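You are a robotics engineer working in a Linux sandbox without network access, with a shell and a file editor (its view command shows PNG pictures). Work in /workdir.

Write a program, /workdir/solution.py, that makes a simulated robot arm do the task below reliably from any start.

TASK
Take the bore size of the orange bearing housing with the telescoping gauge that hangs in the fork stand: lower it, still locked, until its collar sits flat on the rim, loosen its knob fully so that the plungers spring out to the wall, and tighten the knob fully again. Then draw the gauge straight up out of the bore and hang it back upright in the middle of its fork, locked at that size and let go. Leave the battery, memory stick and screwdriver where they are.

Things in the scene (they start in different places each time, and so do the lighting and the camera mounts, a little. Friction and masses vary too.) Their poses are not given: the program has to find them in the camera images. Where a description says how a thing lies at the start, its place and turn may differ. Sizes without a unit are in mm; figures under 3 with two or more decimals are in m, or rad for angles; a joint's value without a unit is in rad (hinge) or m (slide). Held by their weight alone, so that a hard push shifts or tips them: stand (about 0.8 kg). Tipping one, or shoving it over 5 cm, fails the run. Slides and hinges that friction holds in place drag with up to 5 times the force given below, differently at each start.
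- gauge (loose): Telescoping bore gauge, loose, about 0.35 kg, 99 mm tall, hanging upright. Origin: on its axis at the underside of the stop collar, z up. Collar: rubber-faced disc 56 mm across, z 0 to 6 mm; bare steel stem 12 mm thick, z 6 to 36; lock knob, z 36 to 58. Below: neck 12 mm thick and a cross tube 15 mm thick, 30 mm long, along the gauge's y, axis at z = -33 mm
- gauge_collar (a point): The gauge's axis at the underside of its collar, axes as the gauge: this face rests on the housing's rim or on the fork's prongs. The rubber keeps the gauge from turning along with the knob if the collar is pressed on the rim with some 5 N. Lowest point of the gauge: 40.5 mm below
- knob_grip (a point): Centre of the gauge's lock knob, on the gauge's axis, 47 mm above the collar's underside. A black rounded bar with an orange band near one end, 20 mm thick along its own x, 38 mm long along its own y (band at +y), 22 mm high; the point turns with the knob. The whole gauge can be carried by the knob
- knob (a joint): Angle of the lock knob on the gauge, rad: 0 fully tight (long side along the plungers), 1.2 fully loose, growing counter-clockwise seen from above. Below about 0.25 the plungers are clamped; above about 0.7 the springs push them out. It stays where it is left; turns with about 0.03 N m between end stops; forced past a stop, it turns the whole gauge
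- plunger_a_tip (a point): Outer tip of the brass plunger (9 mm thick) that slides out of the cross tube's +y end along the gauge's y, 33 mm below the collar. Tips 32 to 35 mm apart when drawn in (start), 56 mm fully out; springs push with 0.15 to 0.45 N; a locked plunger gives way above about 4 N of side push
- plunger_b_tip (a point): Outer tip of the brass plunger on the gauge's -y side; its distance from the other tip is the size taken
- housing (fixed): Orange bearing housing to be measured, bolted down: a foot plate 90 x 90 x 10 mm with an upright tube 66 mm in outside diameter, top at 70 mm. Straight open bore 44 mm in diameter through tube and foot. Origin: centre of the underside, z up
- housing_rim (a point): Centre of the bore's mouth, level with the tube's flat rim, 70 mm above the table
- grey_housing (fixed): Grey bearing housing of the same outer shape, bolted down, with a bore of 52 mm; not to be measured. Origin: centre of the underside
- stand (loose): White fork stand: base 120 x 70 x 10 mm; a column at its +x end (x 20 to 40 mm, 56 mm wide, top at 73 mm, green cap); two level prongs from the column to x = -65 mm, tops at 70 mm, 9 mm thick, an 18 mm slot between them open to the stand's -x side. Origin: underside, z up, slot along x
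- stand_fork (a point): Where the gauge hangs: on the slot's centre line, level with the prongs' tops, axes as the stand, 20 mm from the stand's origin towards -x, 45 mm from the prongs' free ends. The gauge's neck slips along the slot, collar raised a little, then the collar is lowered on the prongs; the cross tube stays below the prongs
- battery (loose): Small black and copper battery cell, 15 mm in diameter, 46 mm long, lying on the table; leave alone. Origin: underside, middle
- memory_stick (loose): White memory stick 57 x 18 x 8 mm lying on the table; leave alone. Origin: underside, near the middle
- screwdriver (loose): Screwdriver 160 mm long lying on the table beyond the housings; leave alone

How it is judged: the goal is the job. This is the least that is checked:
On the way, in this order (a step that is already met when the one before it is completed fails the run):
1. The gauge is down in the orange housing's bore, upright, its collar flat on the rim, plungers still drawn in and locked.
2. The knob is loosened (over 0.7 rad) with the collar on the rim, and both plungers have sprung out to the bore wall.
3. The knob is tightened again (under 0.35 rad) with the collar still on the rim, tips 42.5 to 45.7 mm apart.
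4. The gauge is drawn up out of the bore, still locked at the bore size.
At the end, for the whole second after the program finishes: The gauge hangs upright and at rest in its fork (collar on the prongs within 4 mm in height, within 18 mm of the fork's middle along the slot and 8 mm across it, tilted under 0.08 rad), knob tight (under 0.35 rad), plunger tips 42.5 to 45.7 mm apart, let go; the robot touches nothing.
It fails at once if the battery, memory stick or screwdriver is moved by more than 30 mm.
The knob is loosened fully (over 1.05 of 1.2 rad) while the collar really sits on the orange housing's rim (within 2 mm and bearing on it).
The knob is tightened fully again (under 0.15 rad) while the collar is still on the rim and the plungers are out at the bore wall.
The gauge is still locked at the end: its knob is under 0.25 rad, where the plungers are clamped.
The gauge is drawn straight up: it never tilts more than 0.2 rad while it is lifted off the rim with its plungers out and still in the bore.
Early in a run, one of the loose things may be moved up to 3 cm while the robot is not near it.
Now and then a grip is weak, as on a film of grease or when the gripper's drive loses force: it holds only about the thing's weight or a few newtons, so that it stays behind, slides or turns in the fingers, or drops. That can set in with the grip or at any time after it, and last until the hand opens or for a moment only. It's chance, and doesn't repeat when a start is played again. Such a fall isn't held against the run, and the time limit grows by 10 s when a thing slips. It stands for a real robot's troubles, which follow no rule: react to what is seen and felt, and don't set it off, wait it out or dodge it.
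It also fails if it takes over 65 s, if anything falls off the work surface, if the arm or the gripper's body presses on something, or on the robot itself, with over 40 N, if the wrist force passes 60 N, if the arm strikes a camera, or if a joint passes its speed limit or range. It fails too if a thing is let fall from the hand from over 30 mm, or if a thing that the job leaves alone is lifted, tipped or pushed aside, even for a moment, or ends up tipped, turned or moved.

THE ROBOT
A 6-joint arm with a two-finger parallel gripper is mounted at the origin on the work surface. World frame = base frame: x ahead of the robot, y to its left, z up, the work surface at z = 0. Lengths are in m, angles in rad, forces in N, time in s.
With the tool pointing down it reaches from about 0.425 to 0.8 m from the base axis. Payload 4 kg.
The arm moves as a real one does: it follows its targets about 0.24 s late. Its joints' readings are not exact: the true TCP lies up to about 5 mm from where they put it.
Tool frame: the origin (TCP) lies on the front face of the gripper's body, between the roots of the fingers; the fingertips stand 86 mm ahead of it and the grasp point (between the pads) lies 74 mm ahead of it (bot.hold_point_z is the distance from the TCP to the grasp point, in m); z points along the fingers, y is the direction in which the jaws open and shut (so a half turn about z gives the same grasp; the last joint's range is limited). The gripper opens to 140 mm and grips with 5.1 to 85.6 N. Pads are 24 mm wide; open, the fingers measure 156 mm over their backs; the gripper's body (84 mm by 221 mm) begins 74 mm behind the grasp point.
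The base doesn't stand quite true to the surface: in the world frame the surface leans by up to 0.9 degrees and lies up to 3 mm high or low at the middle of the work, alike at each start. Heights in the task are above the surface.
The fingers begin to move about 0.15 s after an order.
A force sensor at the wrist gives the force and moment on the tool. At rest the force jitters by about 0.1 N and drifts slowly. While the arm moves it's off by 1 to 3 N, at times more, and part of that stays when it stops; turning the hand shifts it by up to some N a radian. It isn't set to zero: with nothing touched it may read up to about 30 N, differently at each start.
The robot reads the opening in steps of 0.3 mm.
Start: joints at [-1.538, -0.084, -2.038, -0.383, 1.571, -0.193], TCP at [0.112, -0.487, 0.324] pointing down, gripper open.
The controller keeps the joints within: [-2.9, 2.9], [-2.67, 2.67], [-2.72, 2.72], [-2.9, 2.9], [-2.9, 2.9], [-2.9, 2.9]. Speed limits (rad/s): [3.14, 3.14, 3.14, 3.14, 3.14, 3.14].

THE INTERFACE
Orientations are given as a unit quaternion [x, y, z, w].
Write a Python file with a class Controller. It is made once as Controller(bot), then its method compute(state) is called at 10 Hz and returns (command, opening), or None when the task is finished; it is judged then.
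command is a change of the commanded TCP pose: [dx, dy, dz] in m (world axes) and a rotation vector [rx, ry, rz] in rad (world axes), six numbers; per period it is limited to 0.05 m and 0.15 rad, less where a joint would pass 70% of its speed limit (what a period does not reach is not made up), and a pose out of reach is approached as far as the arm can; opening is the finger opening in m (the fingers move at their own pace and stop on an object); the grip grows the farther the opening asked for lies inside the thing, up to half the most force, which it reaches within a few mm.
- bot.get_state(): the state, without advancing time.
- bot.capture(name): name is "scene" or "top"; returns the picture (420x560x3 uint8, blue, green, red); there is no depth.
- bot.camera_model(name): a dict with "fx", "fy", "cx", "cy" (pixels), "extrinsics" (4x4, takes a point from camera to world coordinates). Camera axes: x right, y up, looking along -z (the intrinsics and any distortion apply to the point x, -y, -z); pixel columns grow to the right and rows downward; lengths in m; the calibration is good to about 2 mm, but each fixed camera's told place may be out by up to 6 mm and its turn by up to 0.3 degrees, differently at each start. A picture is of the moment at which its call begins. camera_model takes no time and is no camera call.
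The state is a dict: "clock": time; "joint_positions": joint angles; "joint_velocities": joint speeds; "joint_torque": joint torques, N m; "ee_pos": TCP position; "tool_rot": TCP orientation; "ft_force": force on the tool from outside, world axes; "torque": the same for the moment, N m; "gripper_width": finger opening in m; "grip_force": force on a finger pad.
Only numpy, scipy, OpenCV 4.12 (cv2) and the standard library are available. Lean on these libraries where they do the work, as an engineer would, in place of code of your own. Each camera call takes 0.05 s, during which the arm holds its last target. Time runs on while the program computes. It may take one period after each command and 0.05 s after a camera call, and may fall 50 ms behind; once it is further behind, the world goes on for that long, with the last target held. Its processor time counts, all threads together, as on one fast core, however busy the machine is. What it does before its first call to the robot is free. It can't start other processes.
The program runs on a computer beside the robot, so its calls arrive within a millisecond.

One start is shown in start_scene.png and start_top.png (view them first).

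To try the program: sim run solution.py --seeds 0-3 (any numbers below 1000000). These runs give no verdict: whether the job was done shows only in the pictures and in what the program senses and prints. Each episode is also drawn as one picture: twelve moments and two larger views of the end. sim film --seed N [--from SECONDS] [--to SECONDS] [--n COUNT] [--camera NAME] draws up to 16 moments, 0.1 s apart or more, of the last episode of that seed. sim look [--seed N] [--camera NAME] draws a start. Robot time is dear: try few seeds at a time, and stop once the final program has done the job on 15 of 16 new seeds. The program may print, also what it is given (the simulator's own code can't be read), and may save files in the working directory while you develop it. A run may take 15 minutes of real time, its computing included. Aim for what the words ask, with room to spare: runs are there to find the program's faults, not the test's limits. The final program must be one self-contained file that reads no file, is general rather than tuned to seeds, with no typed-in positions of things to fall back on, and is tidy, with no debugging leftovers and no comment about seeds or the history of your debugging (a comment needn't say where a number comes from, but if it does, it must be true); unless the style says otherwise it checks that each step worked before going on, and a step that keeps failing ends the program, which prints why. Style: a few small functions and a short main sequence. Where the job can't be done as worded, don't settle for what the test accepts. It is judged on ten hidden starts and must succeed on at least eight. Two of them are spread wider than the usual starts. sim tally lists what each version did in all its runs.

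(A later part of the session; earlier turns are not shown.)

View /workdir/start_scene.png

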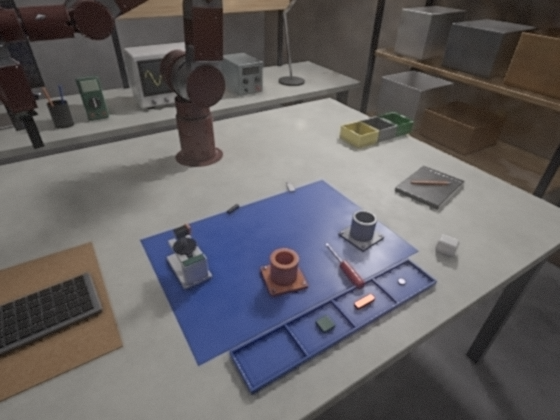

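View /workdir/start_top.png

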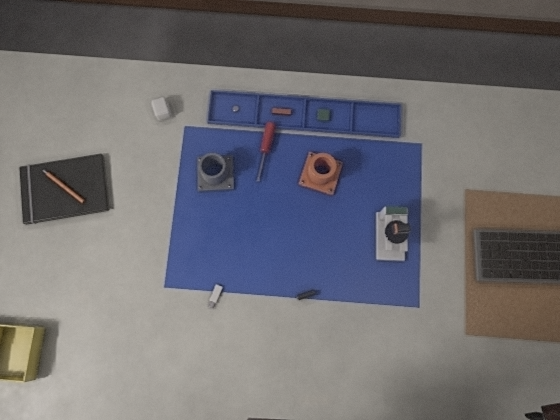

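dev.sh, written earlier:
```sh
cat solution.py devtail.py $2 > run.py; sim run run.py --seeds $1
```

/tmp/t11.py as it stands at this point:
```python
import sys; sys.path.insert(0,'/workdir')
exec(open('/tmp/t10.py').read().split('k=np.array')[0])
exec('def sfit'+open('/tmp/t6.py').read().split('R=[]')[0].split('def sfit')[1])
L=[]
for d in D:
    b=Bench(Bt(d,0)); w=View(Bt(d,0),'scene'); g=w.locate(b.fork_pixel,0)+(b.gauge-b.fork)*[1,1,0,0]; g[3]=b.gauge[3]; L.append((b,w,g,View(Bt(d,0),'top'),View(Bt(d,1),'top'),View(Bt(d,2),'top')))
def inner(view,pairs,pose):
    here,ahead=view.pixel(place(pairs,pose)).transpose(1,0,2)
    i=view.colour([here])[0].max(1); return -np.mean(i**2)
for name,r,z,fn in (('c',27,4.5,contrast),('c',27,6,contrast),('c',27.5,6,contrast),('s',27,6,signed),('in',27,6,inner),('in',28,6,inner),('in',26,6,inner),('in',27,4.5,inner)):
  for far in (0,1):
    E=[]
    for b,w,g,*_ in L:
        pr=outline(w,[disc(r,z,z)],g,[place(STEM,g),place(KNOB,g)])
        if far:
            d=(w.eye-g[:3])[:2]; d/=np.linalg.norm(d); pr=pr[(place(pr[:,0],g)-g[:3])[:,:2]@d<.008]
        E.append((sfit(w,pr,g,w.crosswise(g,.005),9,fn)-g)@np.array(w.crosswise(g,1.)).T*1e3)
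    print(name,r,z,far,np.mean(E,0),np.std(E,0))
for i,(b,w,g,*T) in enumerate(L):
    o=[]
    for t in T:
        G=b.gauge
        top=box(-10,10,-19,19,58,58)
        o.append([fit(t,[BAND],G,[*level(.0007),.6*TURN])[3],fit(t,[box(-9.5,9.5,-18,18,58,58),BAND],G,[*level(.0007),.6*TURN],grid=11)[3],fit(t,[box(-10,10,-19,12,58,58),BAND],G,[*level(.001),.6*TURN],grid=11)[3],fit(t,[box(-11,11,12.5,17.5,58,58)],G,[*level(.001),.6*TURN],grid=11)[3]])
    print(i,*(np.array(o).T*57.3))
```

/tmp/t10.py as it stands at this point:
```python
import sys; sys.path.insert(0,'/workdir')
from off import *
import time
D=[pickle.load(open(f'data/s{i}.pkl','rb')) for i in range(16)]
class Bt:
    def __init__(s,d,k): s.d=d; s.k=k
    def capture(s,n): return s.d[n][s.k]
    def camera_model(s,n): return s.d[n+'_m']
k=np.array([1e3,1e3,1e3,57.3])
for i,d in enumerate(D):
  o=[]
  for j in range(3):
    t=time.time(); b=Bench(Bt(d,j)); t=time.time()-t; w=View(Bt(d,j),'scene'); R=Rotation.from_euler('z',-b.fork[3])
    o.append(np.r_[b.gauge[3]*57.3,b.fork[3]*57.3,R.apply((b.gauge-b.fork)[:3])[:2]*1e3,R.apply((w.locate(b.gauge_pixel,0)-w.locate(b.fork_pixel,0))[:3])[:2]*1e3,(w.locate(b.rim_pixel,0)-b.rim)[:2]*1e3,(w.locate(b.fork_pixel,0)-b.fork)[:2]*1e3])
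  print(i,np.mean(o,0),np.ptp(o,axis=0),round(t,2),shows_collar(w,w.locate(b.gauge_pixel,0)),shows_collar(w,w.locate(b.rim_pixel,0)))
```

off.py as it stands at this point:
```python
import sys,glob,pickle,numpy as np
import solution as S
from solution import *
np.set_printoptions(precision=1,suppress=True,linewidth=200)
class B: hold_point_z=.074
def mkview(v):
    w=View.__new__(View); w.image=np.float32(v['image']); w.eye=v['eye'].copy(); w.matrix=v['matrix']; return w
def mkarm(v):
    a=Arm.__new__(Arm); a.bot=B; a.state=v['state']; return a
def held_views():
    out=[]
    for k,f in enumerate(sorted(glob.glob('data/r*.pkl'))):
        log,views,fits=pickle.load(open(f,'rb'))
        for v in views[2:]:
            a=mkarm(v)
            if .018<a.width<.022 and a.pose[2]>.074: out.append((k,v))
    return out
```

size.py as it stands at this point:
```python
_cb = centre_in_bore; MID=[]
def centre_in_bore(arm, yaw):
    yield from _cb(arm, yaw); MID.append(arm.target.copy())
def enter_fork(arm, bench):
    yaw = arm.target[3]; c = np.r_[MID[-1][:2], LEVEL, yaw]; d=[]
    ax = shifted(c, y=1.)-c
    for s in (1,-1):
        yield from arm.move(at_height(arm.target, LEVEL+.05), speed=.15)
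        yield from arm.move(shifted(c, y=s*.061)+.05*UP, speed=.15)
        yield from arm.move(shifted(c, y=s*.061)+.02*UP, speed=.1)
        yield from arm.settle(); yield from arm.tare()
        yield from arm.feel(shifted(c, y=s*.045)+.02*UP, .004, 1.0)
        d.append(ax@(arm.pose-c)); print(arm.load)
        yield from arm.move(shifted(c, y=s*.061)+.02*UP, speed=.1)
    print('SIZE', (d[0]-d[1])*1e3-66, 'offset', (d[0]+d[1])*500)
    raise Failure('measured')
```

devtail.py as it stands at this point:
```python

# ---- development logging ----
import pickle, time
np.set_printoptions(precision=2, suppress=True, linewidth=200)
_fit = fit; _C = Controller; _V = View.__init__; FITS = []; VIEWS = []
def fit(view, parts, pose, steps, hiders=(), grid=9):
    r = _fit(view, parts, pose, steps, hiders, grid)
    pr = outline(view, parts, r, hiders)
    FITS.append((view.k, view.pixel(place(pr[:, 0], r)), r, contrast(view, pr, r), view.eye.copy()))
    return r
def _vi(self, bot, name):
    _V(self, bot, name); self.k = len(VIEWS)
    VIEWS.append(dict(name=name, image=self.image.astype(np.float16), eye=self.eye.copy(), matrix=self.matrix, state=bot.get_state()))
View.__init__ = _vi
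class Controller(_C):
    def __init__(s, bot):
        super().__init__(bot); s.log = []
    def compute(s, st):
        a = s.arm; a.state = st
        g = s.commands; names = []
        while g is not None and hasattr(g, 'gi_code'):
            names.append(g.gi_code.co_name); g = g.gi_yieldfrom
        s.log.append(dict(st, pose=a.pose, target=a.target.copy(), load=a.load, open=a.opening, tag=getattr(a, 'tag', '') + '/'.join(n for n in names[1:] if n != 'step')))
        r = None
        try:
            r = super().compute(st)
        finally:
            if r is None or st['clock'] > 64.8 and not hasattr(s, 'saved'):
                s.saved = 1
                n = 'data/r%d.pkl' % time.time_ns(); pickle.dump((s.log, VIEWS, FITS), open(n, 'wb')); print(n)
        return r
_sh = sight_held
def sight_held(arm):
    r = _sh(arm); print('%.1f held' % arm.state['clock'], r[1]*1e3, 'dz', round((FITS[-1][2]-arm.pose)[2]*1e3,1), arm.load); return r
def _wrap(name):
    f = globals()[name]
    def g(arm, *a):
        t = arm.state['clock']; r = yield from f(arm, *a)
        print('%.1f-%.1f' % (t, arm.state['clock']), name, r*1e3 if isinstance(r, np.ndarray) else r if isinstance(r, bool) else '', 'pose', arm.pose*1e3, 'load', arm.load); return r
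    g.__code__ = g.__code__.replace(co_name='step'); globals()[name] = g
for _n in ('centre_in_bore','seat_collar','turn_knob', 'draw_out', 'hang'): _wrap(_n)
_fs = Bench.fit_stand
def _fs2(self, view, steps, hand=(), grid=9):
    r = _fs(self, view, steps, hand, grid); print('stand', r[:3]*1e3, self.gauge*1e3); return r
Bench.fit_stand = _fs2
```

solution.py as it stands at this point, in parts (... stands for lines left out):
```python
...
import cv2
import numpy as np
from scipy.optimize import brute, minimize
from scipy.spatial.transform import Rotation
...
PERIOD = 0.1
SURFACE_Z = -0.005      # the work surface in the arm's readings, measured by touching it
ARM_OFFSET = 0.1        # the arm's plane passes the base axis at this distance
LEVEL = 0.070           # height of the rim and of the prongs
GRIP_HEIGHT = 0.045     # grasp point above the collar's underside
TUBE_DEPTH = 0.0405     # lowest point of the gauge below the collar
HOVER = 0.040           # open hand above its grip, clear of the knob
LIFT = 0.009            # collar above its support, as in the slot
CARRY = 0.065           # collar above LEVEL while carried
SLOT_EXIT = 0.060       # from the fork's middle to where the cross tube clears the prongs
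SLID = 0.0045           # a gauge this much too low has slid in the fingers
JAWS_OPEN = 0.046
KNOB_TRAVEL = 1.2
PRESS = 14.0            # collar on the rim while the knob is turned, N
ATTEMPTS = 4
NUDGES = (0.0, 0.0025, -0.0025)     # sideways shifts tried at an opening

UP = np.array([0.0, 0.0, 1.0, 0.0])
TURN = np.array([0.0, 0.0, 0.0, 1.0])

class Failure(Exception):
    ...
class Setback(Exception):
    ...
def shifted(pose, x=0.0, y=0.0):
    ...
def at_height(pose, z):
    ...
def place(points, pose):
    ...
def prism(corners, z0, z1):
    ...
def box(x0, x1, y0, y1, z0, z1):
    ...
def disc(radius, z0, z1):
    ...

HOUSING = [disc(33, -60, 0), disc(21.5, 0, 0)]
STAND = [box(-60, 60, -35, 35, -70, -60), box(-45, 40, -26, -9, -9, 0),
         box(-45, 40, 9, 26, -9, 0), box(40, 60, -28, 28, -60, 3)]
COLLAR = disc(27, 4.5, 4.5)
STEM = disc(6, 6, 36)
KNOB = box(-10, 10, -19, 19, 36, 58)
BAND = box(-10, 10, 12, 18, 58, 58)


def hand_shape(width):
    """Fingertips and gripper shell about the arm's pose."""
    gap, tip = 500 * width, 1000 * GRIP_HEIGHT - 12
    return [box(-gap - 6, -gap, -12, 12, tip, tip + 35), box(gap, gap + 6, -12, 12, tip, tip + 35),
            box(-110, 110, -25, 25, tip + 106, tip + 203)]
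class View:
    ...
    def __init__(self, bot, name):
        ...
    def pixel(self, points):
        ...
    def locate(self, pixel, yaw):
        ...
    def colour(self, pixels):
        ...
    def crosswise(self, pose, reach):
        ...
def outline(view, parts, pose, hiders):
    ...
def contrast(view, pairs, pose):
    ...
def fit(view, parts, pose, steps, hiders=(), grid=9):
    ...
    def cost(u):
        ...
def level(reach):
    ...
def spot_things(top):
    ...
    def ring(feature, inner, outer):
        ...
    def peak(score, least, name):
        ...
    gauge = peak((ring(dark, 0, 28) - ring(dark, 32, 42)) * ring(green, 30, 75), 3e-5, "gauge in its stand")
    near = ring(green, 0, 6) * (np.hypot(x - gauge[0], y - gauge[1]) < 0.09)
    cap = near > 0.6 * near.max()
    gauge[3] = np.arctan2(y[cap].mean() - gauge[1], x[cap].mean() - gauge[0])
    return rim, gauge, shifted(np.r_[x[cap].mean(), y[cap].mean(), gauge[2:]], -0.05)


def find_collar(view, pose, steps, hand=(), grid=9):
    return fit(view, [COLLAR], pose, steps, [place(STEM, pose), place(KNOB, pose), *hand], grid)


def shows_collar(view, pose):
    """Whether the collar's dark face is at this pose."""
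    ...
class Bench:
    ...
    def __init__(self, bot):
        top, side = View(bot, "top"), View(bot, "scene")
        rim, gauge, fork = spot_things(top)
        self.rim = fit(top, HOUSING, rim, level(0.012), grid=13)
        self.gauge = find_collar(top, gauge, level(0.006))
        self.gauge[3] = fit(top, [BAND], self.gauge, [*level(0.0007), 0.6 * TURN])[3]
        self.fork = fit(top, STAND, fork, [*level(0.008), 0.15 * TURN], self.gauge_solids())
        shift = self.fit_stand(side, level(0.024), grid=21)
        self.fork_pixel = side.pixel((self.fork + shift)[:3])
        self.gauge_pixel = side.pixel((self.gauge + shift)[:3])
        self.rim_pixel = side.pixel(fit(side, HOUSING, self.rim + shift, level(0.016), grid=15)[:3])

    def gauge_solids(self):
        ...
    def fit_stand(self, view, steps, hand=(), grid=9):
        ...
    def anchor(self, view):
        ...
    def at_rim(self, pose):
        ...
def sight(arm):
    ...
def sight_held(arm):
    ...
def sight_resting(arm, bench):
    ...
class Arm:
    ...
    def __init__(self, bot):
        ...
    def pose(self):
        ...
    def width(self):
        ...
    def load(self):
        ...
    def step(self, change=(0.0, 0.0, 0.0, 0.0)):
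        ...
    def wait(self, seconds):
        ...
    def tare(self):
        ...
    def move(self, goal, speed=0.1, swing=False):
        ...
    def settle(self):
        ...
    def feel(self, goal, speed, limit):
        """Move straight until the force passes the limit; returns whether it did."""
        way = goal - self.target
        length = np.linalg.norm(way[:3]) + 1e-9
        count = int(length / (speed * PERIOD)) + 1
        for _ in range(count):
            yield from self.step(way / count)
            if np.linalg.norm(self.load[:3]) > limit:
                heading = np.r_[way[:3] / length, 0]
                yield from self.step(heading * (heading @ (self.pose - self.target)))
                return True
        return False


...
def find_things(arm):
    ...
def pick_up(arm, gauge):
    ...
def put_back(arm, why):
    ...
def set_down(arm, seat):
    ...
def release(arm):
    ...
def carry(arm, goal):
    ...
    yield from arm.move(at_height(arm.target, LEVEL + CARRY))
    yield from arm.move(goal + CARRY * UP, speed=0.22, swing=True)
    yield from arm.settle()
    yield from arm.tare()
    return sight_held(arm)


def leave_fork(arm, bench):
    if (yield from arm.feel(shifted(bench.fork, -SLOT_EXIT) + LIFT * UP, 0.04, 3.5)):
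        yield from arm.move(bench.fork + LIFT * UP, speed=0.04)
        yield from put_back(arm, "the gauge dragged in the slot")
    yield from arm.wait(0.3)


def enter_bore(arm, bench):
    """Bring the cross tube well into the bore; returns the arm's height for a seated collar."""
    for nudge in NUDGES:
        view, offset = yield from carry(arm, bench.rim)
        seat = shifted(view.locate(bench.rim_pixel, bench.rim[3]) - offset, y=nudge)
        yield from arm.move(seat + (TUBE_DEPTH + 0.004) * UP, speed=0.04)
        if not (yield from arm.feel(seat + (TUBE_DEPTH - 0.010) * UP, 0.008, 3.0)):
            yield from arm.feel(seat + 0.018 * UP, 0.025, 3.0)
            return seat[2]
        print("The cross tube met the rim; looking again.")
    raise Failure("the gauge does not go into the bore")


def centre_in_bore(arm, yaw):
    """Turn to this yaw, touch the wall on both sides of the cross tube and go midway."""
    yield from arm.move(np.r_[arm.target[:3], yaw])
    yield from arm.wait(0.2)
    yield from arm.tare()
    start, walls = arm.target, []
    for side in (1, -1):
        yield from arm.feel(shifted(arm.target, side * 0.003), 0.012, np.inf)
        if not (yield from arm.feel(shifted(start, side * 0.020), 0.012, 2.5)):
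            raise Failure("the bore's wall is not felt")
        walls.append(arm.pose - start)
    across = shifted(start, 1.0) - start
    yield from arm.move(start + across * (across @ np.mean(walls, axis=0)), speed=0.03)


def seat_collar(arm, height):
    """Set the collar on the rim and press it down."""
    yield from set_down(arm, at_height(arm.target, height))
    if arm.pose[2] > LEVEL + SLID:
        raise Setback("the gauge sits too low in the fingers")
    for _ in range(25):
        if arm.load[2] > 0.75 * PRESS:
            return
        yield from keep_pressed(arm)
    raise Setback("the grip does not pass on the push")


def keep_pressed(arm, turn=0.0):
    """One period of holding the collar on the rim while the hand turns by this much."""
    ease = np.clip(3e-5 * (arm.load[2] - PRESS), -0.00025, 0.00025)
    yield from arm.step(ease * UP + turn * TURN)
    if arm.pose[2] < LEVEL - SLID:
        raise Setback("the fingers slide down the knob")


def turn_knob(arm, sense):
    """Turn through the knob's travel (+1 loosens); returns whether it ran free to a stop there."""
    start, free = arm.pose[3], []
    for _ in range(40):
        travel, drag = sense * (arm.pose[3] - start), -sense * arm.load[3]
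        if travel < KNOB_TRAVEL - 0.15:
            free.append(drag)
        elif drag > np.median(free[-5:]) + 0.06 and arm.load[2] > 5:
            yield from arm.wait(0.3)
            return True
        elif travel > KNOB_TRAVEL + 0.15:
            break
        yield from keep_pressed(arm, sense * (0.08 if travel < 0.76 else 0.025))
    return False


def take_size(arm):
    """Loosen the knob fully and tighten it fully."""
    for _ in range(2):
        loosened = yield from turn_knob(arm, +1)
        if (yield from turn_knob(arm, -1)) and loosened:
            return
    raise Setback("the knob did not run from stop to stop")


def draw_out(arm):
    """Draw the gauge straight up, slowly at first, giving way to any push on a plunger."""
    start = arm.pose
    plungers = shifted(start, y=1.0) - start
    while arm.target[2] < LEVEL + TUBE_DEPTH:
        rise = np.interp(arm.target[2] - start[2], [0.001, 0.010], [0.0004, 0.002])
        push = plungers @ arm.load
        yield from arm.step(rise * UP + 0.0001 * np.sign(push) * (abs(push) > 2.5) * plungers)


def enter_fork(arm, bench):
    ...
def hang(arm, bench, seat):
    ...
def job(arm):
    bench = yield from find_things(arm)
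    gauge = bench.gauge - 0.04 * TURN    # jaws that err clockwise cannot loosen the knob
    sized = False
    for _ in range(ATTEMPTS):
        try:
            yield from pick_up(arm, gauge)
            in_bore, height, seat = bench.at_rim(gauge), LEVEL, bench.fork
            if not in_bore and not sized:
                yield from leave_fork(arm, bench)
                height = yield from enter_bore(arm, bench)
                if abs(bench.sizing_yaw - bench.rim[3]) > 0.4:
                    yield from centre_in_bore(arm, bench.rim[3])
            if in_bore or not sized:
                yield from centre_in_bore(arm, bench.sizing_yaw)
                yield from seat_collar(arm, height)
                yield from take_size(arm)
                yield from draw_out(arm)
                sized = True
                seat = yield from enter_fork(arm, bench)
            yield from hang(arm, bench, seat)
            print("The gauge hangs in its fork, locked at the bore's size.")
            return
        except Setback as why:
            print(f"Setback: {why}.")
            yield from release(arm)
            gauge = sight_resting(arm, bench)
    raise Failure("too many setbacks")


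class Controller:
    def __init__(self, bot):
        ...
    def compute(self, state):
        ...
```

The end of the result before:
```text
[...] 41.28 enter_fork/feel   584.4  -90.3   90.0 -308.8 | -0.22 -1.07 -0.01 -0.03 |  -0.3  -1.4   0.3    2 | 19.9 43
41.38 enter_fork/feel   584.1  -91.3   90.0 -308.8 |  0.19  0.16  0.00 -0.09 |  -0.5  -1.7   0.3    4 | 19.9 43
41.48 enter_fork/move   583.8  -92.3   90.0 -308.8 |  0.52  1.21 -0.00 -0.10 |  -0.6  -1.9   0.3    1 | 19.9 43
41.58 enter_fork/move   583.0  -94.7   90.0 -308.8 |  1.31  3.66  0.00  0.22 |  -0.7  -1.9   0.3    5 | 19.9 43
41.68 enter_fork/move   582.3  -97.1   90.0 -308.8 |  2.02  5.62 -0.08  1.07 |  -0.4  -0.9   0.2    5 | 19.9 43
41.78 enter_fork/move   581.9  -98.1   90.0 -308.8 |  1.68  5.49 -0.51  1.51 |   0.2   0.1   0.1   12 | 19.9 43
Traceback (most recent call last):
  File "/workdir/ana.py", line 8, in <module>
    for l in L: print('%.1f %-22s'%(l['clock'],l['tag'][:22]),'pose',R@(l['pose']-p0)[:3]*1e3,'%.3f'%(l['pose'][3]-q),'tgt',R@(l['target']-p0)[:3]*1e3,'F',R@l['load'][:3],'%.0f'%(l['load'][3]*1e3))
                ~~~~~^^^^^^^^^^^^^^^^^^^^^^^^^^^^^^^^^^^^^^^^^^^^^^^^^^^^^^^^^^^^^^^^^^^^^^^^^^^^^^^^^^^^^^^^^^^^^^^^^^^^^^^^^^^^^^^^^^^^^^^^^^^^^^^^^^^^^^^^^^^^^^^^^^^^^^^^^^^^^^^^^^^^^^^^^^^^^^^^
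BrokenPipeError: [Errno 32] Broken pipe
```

```bash
cd /workdir; cat > /tmp/t12.py <<'E'
import sys; sys.path.insert(0,'/workdir')
exec(open('/tmp/t10.py').read().split('k=np.array')[0])
def knob_yaw(top,gauge,mode):
    x,y=np.mgrid[-.026:.026:.0005,-.026:.026:.0005]
    b,g,r=cv2.split(top.colour(top.pixel(np.dstack([x,y,0*x+.058])+gauge[:3])))
    band=np.maximum(r-np.maximum(g,b),0)*(r if mode&1 else 1)*(np.hypot(x,y)<.026)
    band=np.maximum(band-(.3 if mode&2 else .5)*band.max(),0)
    m=cv2.moments(np.float32(band.T))
    ax=.5*np.arctan2(2*m['mu11'],m['mu20']-m['mu02'])
    c=np.array([np.average(x,weights=band),np.average(y,weights=band)])
    return ax,np.arctan2(-c[0],c[1])
for i,d in enumerate(D):
    o=[]
    for j in range(3):
        b=Bench(Bt(d,j)); t=View(Bt(d,j),'top')
        o.append([b.gauge[3],*knob_yaw(t,b.gauge,1),knob_yaw(t,b.gauge,3)[0],knob_yaw(t,b.gauge,2)[0]])
    print(i,*(np.array(o).T*57.3))
import glob
for f in sorted(glob.glob('data/r*.pkl')):
    log,views,fits=pickle.load(open(f,'rb'))
    T=[l for l in log if 'turn_knob' in l['tag']]
    if not T: continue
    y=np.array([l['pose'][3] for l in T]); z=np.array([l['load'][3] for l in T]); v=np.gradient(y); m=(y>y[0]+.2)&(y<y[0]+.9)
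    A=np.c_[y*0+1,y,-np.sign(v)][m]; c=np.linalg.lstsq(A,z[m],rcond=None)[0]
    fr=[np.linalg.norm(l['load'][:3]) for l in log if l['tag'].startswith('leave_fork') or l['tag'].startswith('enter_bore/feel')]
    print(f,'drift %.3f knob %.3f'%(c[1],c[2]),'maxF free',max(fr))
E
python3 /tmp/t12.py
```

```text
0 [-2.3 -0.1 -2.1] [-4.6 -4.6 -4.9] [1.8 3.  2.6] [-4.8 -5.1 -5.2] [-5.5 -5.3 -5.1]
1 [21.3 22.3 21.8] [22.  22.6 22.5] [19.9 19.9 18.7] [21.7 22.3 22.3] [19.7 19.7 20.7]
2 [-32.4 -35.  -34.1] [-37.5 -37.6 -37.5] [-27.2 -27.5 -28. ] [-37.9 -38.  -37.7] [-37.6 -38.3 -37.7]
3 [-8.2 -8.5 -9. ] [-9.3 -9.4 -9.1] [-2.1 -1.9 -2.3] [-8.7 -8.9 -8.4] [-10.1  -9.5  -9.6]
4 [-13.3 -24.3 -23.6] [-30.1 -29.4 -29.1] [-19.8 -19.5 -19. ] [-28.5 -28.4 -28. ] [-32.8 -32.1 -32.1]
5 [-31.1 -31.1 -31. ] [-29.8 -30.3 -30. ] [-28.7 -28.2 -28.1] [-30.1 -30.5 -29.9] [-30.  -30.1 -30.2]
6 [-4.  -3.8 -2.9] [-8.6 -8.3 -8.1] [-0.9 -3.  -0.9] [-8.9 -8.7 -8.6] [-7.4 -6.9 -7.2]
7 [8.3 7.1 7.1] [6.3 6.1 6.2] [15.1 14.7 15.6] [5.7 6.1 5.9] [3.2 4.6 4.1]
8 [7.9 8.2 8.5] [9.4 9.3 9.2] [10.8 10.6 11. ] [9.  9.  8.7] [9.5 9.4 7.9]
9 [31.4 31.  31.3] [31.9 31.9 32. ] [28.4 28.2 28.6] [31.9 32.  31.8] [32.9 31.7 31.4]
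10 [6.1 5.9 7.6] [5.6 6.4 5.7] [13.3 12.3 12.8] [4.9 5.6 5.2] [1.5 3.3 2.4]
11 [-34.1 -35.1 -34. ] [-35.7 -35.6 -34.7] [-30.2 -30.4 -29.7] [-35.7 -35.6 -35. ] [-35.2 -34.6 -35.1]
12 [-25.5 -25.7 -24.7] [-26.4 -27.  -26.2] [-27.5 -28.1 -28.1] [-27.7 -28.2 -27.7] [-29.7 -29.5 -29.6]
13 [-30.6 -31.9 -32.4] [-31.  -30.6 -30.8] [-28.4 -29.3 -30.2] [-29.6 -29.6 -29.8] [-30.2 -30.4 -30.7]
14 [25.6 25.3 25.6] [25.6 26.  25.5] [23.8 23.7 23.8] [25.4 25.6 25.4] [25.1 25.5 23.8]
15 [-17.9 -16.7 -16.6] [-16.7 -17.2 -17. ] [-19.9 -20.4 -19.1] [-17.3 -17.6 -17.7] [-18.  -17.7 -17.6]
data/r1799217174113986630.pkl drift -0.061 knob 0.032 maxF free 0.9690729832235188
data/r1799217175339980147.pkl drift -0.038 knob 0.059 maxF free 0.756997089123273
data/r1799217708268930632.pkl drift -0.299 knob 0.031 maxF free 1.032109248945835
data/r1799217709254284463.pkl drift -0.056 knob 0.046 maxF free 0.9875772150480314
data/r1799217710717278826.pkl drift -0.032 knob 0.062 maxF free 1.2290059613845832
data/r1799217726739978011.pkl drift 0.220 knob 0.068 maxF free 1.1586019466299557
```

```bash
cd /workdir; python3 - <<'E'
s=open('solution.py').read()
def rep(a,b):
    global s
    assert a in s,a
    s=s.replace(a,b)
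rep("BAND = box(-10, 10, 12, 18, 58, 58)\n","")
rep("fit(top, [BAND], self.gauge, [*level(0.0007), 0.6 * TURN])[3]","knob_yaw(top, self.gauge)")
rep('''def find_collar(''','''def knob_yaw(top, gauge):
    """The direction of the orange band across the knob's top."""
    y, x = np.mgrid[-0.026:0.026:0.0005, -0.026:0.026:0.0005]
    b, g, r = cv2.split(top.colour(top.pixel(np.dstack([x, y, np.full_like(x, 0.058)]) + gauge[:3])))
    band = r * (r - np.maximum(g, b)) * (np.hypot(x, y) < 0.026)
    moments = cv2.moments(np.maximum(band - 0.5 * band.max(), 0))
    return np.arctan2(2 * moments["mu11"], moments["mu20"] - moments["mu02"]) / 2


def find_collar(''')
rep('''        """Move straight until the force passes the limit; returns whether it did."""
        way = goal - self.target
        length = np.linalg.norm(way[:3]) + 1e-9
        count = int(length / (speed * PERIOD)) + 1
        for _ in range(count):
            yield from self.step(way / count)
            if np.linalg.norm(self.load[:3]) > limit:
                heading = np.r_[way[:3] / length, 0]
''','''        """Move straight until a force that hinders passes the limit; returns whether one did."""
        way = goal - self.target
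        length = np.linalg.norm(way[:3]) + 1e-9
        heading, count = np.r_[way[:3] / length, 0], int(length / (speed * PERIOD)) + 1
        for _ in range(count):
            yield from self.step(way / count)
            if np.linalg.norm(self.load[:3]) > limit and heading @ self.load < -0.3 * limit:
''')
rep('''        yield from arm.feel(shifted(arm.target, side * 0.003), 0.012, np.inf)
''','')
rep("0.020), 0.012, 2.5)","0.020), 0.014, 2.5)")
rep("seat + 0.018 * UP, 0.025, 3.0","seat + 0.014 * UP, 0.025, 3.0")
rep("bench.rim[3]) > 0.4","bench.rim[3]) > 0.7")
rep("PRESS = 14.0            # collar on the rim while the knob is turned, N","PRESSES = (16.0, 24.0)  # collar on the rim while the knob is turned, first and second try, N")
a=s.index('def seat_collar'); b=s.index('def draw_out')
s=s[:a]+'''def seat_collar(arm, height):
    """Set the collar on the rim and press it down."""
    yield from set_down(arm, at_height(arm.target, height))
    if arm.pose[2] > LEVEL + SLID:
        raise Setback("the gauge sits too low in the fingers")
    for _ in range(25):
        if arm.load[2] > 0.7 * PRESSES[0]:
            return
        yield from keep_pressed(arm, PRESSES[0])
    raise Setback("the grip does not pass on the push")


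def keep_pressed(arm, press, turn=0.0):
    """One period of holding the collar on the rim while the hand turns by this much."""
    ease = np.clip(3e-5 * (arm.load[2] - press), -0.00025, 0.00025)
    yield from arm.step(ease * UP + turn * TURN)
    if arm.pose[2] < LEVEL - SLID:
        raise Setback("the fingers slide down the knob")


def turn_knob(arm, sense, press):
    """Turn through the knob's travel (+1 loosens); returns whether it ran free to a stop there."""
    start, free = arm.pose[3], []
    for _ in range(40):
        travel, drag = sense * (arm.pose[3] - start), -sense * arm.load[3]
        if travel < KNOB_TRAVEL - 0.12:
            free.append((travel, drag))
        else:
            trend = np.polyfit(*np.transpose(free[-10:]), 1)    # the sensor drifts as the hand turns
            stopped = drag > np.polyval(trend, travel) + 0.045 and arm.load[2] > 5
            if stopped or travel > KNOB_TRAVEL + 0.15:
                yield from arm.wait(0.3)
                return stopped
        yield from keep_pressed(arm, press, sense * (0.08 if travel < 0.76 else 0.025))
    return False


def take_size(arm):
    """Loosen the knob fully and tighten it fully."""
    for press in PRESSES:
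        loosened = yield from turn_knob(arm, +1, press)
        tightened = yield from turn_knob(arm, -1, press)
        if loosened and tightened:
            return
    raise Setback("the knob did not run from stop to stop")


'''+s[b:]
open('solution.py','w').write(s)
s=open('size.py').read()
rep('''        yield from arm.feel(shifted(c, y=s*.045)+.02*UP, .004, 1.0)
        d.append(ax@(arm.pose-c)); print(arm.load)
''','''        Q=[]
        for _ in range(70):
            yield from arm.step(-s*ax*(.0004 if s*ax@(arm.target-c)>.0566 else .0002)); Q.append((ax@(arm.pose-c), s*ax@arm.load))
            if Q[-1][1]>1.8: break
        Q=np.array(Q); k=np.nonzero(Q[:,1]<.55)[0][-1]+1; b=np.median(Q[2:k-2,1]); p=np.polyfit(Q[k:,1]-b,Q[k:,0],1)
        d.append(p[1]); print('mm/N',p[0]*1e3,len(Q)-k,b)
''')
rep("shifted(c, y=s*.061)","shifted(c, y=s*.060)")
open('size.py','w').write(s)
s=open('devtail.py').read()
rep("t = arm.state['clock']; r = yield from f(arm, *a)","t = arm.state['clock']; p0 = arm.target; r = yield from f(arm, *a)\n        if name == 'centre_in_bore': r = (arm.target - p0)[:2]")
open('devtail.py','w').write(s)
E
sh dev.sh 2,4,5,13 size.py
```

```text
seed 2: ran (51.65 s, 0.3 s of it while the program computed)
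  peaks (forces smoothed over 0.04 s; joint_speed as a share of its limit): {'wrist_N': 19.49, 'joint_speed': 0.42}
  printed:
    stand [1.36 2.97 0.  ] [ 492.66 -222.94   70.   -655.21]
    stand [-0.09  0.13  0.14] [ 488.23 -222.56   70.   -655.21]
    7.2 held [-0.62 -2.86  0.    0.  ] dz -0.6 [-0.23  0.01 -4.    0.  ]
    13.6 held [1.6  1.43 0.   0.  ] dz 0.8 [-0.08 -0.04 -0.   -0.  ]
    16.9-21.4 centre_in_bore [ 3.77 -3.04] pose [ 544.15  354.77   84.73 -677.16] load [-0.03  0.03  0.35 -0.  ]
    21.4-26.8 centre_in_bore [-2.03 -0.91] pose [542.12 348.75  83.83 421.89] load [ 0.16 -0.46  0.25  0.  ]
    26.8-29.4 seat_collar  pose [545.48 350.14  70.58 421.67] load [-6.11 -2.55 13.36 -0.01]
    29.4-32.2 turn_knob  pose [ 546.14  349.47   70.58 1697.04] load [-1.02 -0.01 10.07 -0.18]
    32.2-35.0 turn_knob  pose [546.97 350.53  70.57 429.99] load [-1.41  0.45 12.7   0.18]
    35.0-38.5 draw_out  pose [544.77 350.22 107.44 421.91] load [ 0.04  0.14 -0.13  0.  ]
    mm/N -0.5476055568939106 7 -0.07967354223735622
    mm/N 0.5495491511106405 6 0.027268892376126216
    SIZE 43.476785798474495 offset -0.2097906703544053
    Stopped: measured.
    data/r1799217884845544687.pkl
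seed 4: ran (43.93 s, 0.28 s of it while the program computed)
  peaks (forces smoothed over 0.04 s; joint_speed as a share of its limit): {'wrist_N': 23.5, 'joint_speed': 0.35}
  printed:
    stand [-2.55 -4.18  0.  ] [ 643.93 -221.73   70.   -525.15]
    stand [-0.15 -0.27  0.07] [ 646.86 -226.99   70.   -525.15]
    7.7 held [-0.52 -2.09  0.    0.  ] dz -2.5 [-0.07 -0.05 -4.68 -0.01]
    12.4 held [-0.66 -1.21  0.    0.  ] dz 0.6 [ 0.06 -0.07  0.11  0.  ]
    15.7-20.0 centre_in_bore [-0.05  0.01] pose [ 599.13  -37.04   83.66 -232.92] load [ 0.39 -0.08 -0.27 -0.  ]
    20.0-22.7 seat_collar  pose [ 602.97  -38.97   70.11 -233.33] load [-5.84  1.34 12.73  0.01]
    22.7-25.3 turn_knob  pose [604.1  -38.98  70.1  993.28] load [-0.19  0.58 11.11 -0.22]
    25.3-28.1 turn_knob  pose [ 603.69  -39.27   70.11 -274.39] load [-1.49  0.18 11.62  0.16]
    28.1-31.2 draw_out  pose [ 602.49  -38.41  106.29 -283.2 ] load [ 0.09 -0.2  -0.23 -0.01]
    mm/N -0.4181596836681988 5 -0.0017489336921981112
    mm/N 0.42327081960676316 6 0.18435192920766005
    SIZE 43.53664908926781 offset 0.0701959669507507
    Stopped: measured.
    data/r1799217878920635960.pkl
seed 5: ran (49.88 s, 0.23 s of it while the program computed)
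  peaks (forces smoothed over 0.04 s; joint_speed as a share of its limit): {'wrist_N': 18.6, 'joint_speed': 0.4}
  printed:
    stand [ 5.9 -4.9  0. ] [ 483.88 -121.95   70.   -520.11]
    stand [ 0.02 -0.4  -0.21] [ 487.52 -123.65   70.   -520.11]
    7.3 held [-1.45 -3.76  0.    0.  ] dz -1.4 [-0.09 -0.34 -4.05 -0.01]
    13.0 held [-0.9  -0.88  0.    0.  ] dz -1.7 [-0.02 -0.    0.01  0.  ]
    16.4-20.5 centre_in_bore [-0.75  0.6 ] pose [ 474.22  329.51   84.49 -675.33] load [ 0.19  0.33  0.13 -0.01]
    20.5-25.6 centre_in_bore [-1.55 -0.7 ] pose [472.25 323.53  83.69 423.54] load [-0.07  0.32  0.21  0.  ]
    25.6-28.2 seat_collar  pose [476.07 325.33  69.9  423.71] load [-4.97 -1.09 11.34 -0.03]
    28.2-31.0 turn_knob  pose [ 476.94  324.54   69.89 1699.87] load [-1.01 -1.15 10.    0.18]
    31.0-33.8 turn_knob  pose [478.34 325.59  69.96 432.1 ] load [ 1.6   0.6  11.95  0.14]
    33.8-37.3 draw_out  pose [475.41 325.18 106.36 423.75] load [-0.44 -0.17  0.39  0.01]
    mm/N -0.46876394751006256 7 -0.020229776700318922
    mm/N 0.4468079865194303 5 0.03926632969624742
    SIZE 43.741900788108964 offset 0.22117754494218808
    Stopped: measured.
    data/r1799217883573648963.pkl
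seed 13: ran (44.88 s, 0.33 s of it while the program computed)
  peaks (forces smoothed over 0.04 s; joint_speed as a share of its limit): {'wrist_N': 17.83, 'joint_speed': 0.37}
  printed:
    stand [-6.35 -4.31  0.  ] [ 599.68 -227.46   70.   -541.23]
    stand [-0.1   0.13  0.13] [ 590.9  -232.92   70.   -541.23]
    7.5 held [-0.56 -2.29  0.    0.  ] dz 0.7 [ 0.33 -0.08 -4.05  0.  ]
    12.7 held [-1.42 -1.73  0.    0.  ] dz -0.2 [-0.03  0.02 -0.02  0.  ]
    16.1-20.4 centre_in_bore [-2.95  0.21] pose [664.34  57.05  83.63 -70.14] load [ 0.13 -0.02 -0.   -0.01]
    20.4-23.1 seat_collar  pose [668.29  55.85  70.56 -70.32] load [-5.65  0.2  12.65 -0.03]
    23.1-25.7 turn_knob  pose [ 668.95   55.17   70.54 1155.72] load [-0.91 -1.2  11.02 -0.51]
    25.7-28.5 turn_knob  pose [ 670.12   55.46   70.55 -111.69] load [-0.77  0.05 13.56  0.16]
    28.5-32.1 draw_out  pose [ 667.67   56.04  106.53 -120.36] load [ 0.34 -0.34 -0.33 -0.01]
    mm/N -0.48723274131318695 6 0.024233623967202828
    mm/N 0.4224006231340184 6 -0.1134485247121379
    SIZE 43.75345547656656 offset 0.16937354567911692
    Stopped: measured.
    data/r1799217879340537045.pkl
seed 2 drawn, picture: /workdir/pics/film_32_2.png
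seed 4 drawn, picture: /workdir/pics/film_32_4.png
seed 5 drawn, picture: /workdir/pics/film_32_5.png
seed 13 drawn, picture: /workdir/pics/film_32_13.png
4 run
```

```bash
cd /workdir; cat > devtail.py <<'E'

# ---- development logging ----
import pickle, time
np.set_printoptions(precision=1, suppress=True, linewidth=200)
_fit = fit; _C = Controller; _V = View.__init__; FITS = []; VIEWS = []; LOG = []; NOTE = []
def fit(view, parts, pose, steps, hiders=(), grid=9):
    r = _fit(view, parts, pose, steps, hiders, grid)
    pr = outline(view, parts, r, hiders)
    FITS.append((view.k, view.pixel(place(pr[:, 0], r)), r, contrast(view, pr, r), view.eye.copy()))
    return r
def _vi(self, bot, name):
    _V(self, bot, name); self.k = len(VIEWS)
    VIEWS.append(dict(name=name, image=self.image.astype(np.float16), eye=self.eye.copy(), matrix=self.matrix, state=bot.get_state()))
View.__init__ = _vi
class Controller(_C):
    def compute(s, st):
        a = s.arm; a.state = st
        g = s.commands; names = []
        while g is not None and hasattr(g, 'gi_code'):
            names.append(g.gi_code.co_name); g = g.gi_yieldfrom
        LOG.append(dict(st, pose=a.pose, target=a.target.copy(), load=a.load, open=a.opening, tag='/'.join(n for n in names[1:] if n != 'step')))
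        r = None
        try:
            r = super().compute(st)
        finally:
            if r is None or st['clock'] > 64.7 and not hasattr(s, 'saved'):
                s.saved = 1
                F = lambda t: max([np.linalg.norm(l['load'][:2]) for l in LOG if l['tag'].startswith(t)] + [0])
                print(' | '.join(NOTE)); print('F out %.1f mouth %.1f probe %.1f in %.1f %.1f' % tuple(map(F, ('leave_fork', 'enter_bore/feel', 'centre_in', 'enter_fork/feel', 'hang/feel'))), 'min q3 %.2f' % min(l['joint_positions'][2] for l in LOG), 'q6 %.2f' % max(l['joint_positions'][5] for l in LOG))
                n = 'data/r%d.pkl' % time.time_ns(); pickle.dump((LOG, VIEWS, FITS), open(n, 'wb')); print(n)
        return r
_sh = sight_held
def sight_held(arm):
    r = _sh(arm); NOTE.append('held %s dz %.1f' % (r[1][:2]*1e3, (FITS[-1][2]-arm.pose)[2]*1e3)); return r
_sr = sight_resting
def sight_resting(arm, b):
    r = _sr(arm, b); NOTE.append('rest %s' % (Rotation.from_euler('z', -b.fork[3]).apply((r-b.fork)[:3])[:2]*1e3)); return r
def _wrap(name):
    f = globals()[name]
    def g(arm, *a):
        p0 = arm.target; r = yield from f(arm, *a); t = arm.state['clock']
        if name == 'centre_in_bore': NOTE.append('%.0fs centre %s' % (t, (arm.target - p0)[:2]*1e3))
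        if name == 'turn_knob': NOTE.append('turn %s %.2f' % (r, arm.pose[3]-p0[3]))
        if name in ('seat_collar', 'set_down'): NOTE.append('z %.1f' % (arm.pose[2]*1e3))
        if name == 'pick_up': NOTE.append('%.0fs w %.1f' % (t, arm.width*1e3))
        return r
    g.__code__ = g.__code__.replace(co_name='step'); globals()[name] = g
for _n in ('centre_in_bore', 'turn_knob', 'set_down', 'pick_up'): _wrap(_n)
E
sh dev.sh 20-27
```

```text
seed 20: ran (1.46 s, 0.06 s of it while the program computed)
  peaks (forces smoothed over 0.04 s; joint_speed as a share of its limit): {'wrist_N': 0.09, 'joint_speed': 0.0}
  printed:
    Stopped: the gauge in its stand is not in the top picture.
    
    F out 0.0 mouth 0.0 probe 0.0 in 0.0 0.0 min q3 -2.05 q6 -0.19
    data/r1799217911146339839.pkl
seed 21: ran (50.78 s, 0.33 s of it while the program computed)
  peaks (forces smoothed over 0.04 s; joint_speed as a share of its limit): {'wrist_N': 19.66, 'joint_speed': 0.4}
  printed:
    The gauge hangs in its fork, locked at the bore's size.
    held [-0.6 -3.6] dz -2.4 | 7s w 19.9 | held [0. 0.] dz -1.3 | 21s centre [ 0.8 -0.7] | 26s centre [-2.6 -1.1] | z 70.7 | turn True 1.28 | turn True -1.28 | held [-0.7 -4.1] dz -3.4 | z 69.9 | rest [4.8 1. ]
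    F out 0.7 mouth 0.4 probe 6.3 in 1.4 1.7 min q3 -2.17 q6 2.69
    data/r1799217942185554469.pkl
seed 22: ran (44.42 s, 0.37 s of it while the program computed)
  peaks (forces smoothed over 0.04 s; joint_speed as a share of its limit): {'wrist_N': 18.29, 'joint_speed': 0.34}
  printed:
    The gauge hangs in its fork, locked at the bore's size.
    held [-0.  -0.7] dz -1.5 | 7s w 20.3 | held [-0.1 -0.2] dz -2.8 | 21s centre [ 1.  -0.1] | z 70.9 | turn True 1.23 | turn True -1.28 | held [-0.  -1.9] dz -1.8 | z 69.9 | rest [ 3.1 -0.3]
    F out 0.5 mouth 0.8 probe 5.6 in 0.5 0.6 min q3 -2.16 q6 2.10
    data/r1799217939624919672.pkl
seed 23: ran (45.08 s, 0.33 s of it while the program computed)
  peaks (forces smoothed over 0.04 s; joint_speed as a share of its limit): {'wrist_N': 20.36, 'joint_speed': 0.38}
  printed:
    The gauge hangs in its fork, locked at the bore's size.
    held [-0.4 -3.3] dz -2.0 | 7s w 19.9 | held [-1.  -1.3] dz -4.7 | 20s centre [-1.7  0.2] | z 71.0 | turn True 1.25 | turn True -1.28 | held [-0.5 -3.5] dz -1.9 | z 69.9 | rest [4.3 1.3]
    F out 0.8 mouth 0.6 probe 7.7 in 0.7 1.5 min q3 -2.29 q6 2.08
    data/r1799217940728645966.pkl
seed 24: ran (50.71 s, 0.36 s of it while the program computed)
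  peaks (forces smoothed over 0.04 s; joint_speed as a share of its limit): {'wrist_N': 23.23, 'joint_speed': 0.4}
  printed:
    The gauge hangs in its fork, locked at the bore's size.
    held [-0.4 -3.7] dz -2.0 | 7s w 19.9 | held [-0.8 -0.7] dz -1.8 | 21s centre [ 0.7 -0.6] | 27s centre [-0.8 -0.3] | z 70.6 | turn True 1.23 | turn True -1.28 | held [-0.3 -2.5] dz -2.5 | z 69.9 | rest [ 2.9 -0.9]
    F out 0.8 mouth 0.5 probe 7.8 in 0.6 0.7 min q3 -2.05 q6 2.70
    data/r1799217944179494860.pkl
seed 25: ran (17.35 s, 1.15 s of it while the program computed)
  peaks (forces smoothed over 0.04 s; joint_speed as a share of its limit): {'wrist_N': 1.04, 'joint_speed': 0.22}
  printed:
    The gauge has moved; stepping aside to look again.
    The gauge has moved; stepping aside to look again.
    The gauge has moved; stepping aside to look again.
    The gauge has moved; stepping aside to look again.
    Stopped: the gauge is never where it was seen.
    
    F out 0.0 mouth 0.0 probe 0.0 in 0.0 0.0 min q3 -2.27 q6 0.60
    data/r1799217954904997171.pkl
seed 26: ran (42.36 s, 0.41 s of it while the program computed)
  peaks (forces smoothed over 0.04 s; joint_speed as a share of its limit): {'wrist_N': 23.18, 'joint_speed': 0.41}
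  printed:
    The gauge hangs in its fork, locked at the bore's size.
    held [-0.8 -2.4] dz -4.2 | 8s w 19.9 | held [-2. -3.] dz 0.5 | 20s centre [-1.2  0.2] | z 70.2 | turn True 1.18 | turn True -1.28 | held [-0.6 -2.1] dz 0.2 | z 69.9 | rest [ 3.2 -0.1]
    F out 0.8 mouth 0.5 probe 4.4 in 0.6 0.6 min q3 -2.05 q6 2.01
    data/r1799217970383786088.pkl
seed 27: ran (44.24 s, 0.49 s of it while the program computed)
  peaks (forces smoothed over 0.04 s; joint_speed as a share of its limit): {'wrist_N': 26.61, 'joint_speed': 0.37}
  printed:
    The gauge hangs in its fork, locked at the bore's size.
    held [-0.1 -4. ] dz -2.1 | 7s w 19.9 | held [-1.5 -2.4] dz -2.9 | 21s centre [-1.5  0.1] | z 70.8 | turn True 1.25 | turn True -1.28 | held [-0.2 -4. ] dz -2.9 | z 69.9 | rest [ 5.5 -0.1]
    F out 0.9 mouth 0.5 probe 6.1 in 0.5 0.5 min q3 -2.28 q6 2.09
    data/r1799217971486672523.pkl
seed 21 drawn, picture: /workdir/pics/film_40_21.png
seed 22 drawn, picture: /workdir/pics/film_40_22.png
seed 23 drawn, picture: /workdir/pics/film_40_23.png
seed 24 drawn, picture: /workdir/pics/film_40_24.png
seed 25 drawn, picture: /workdir/pics/film_40_25.png
seed 26 drawn, picture: /workdir/pics/film_40_26.png
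seed 27 drawn, picture: /workdir/pics/film_40_27.png
8 run
```

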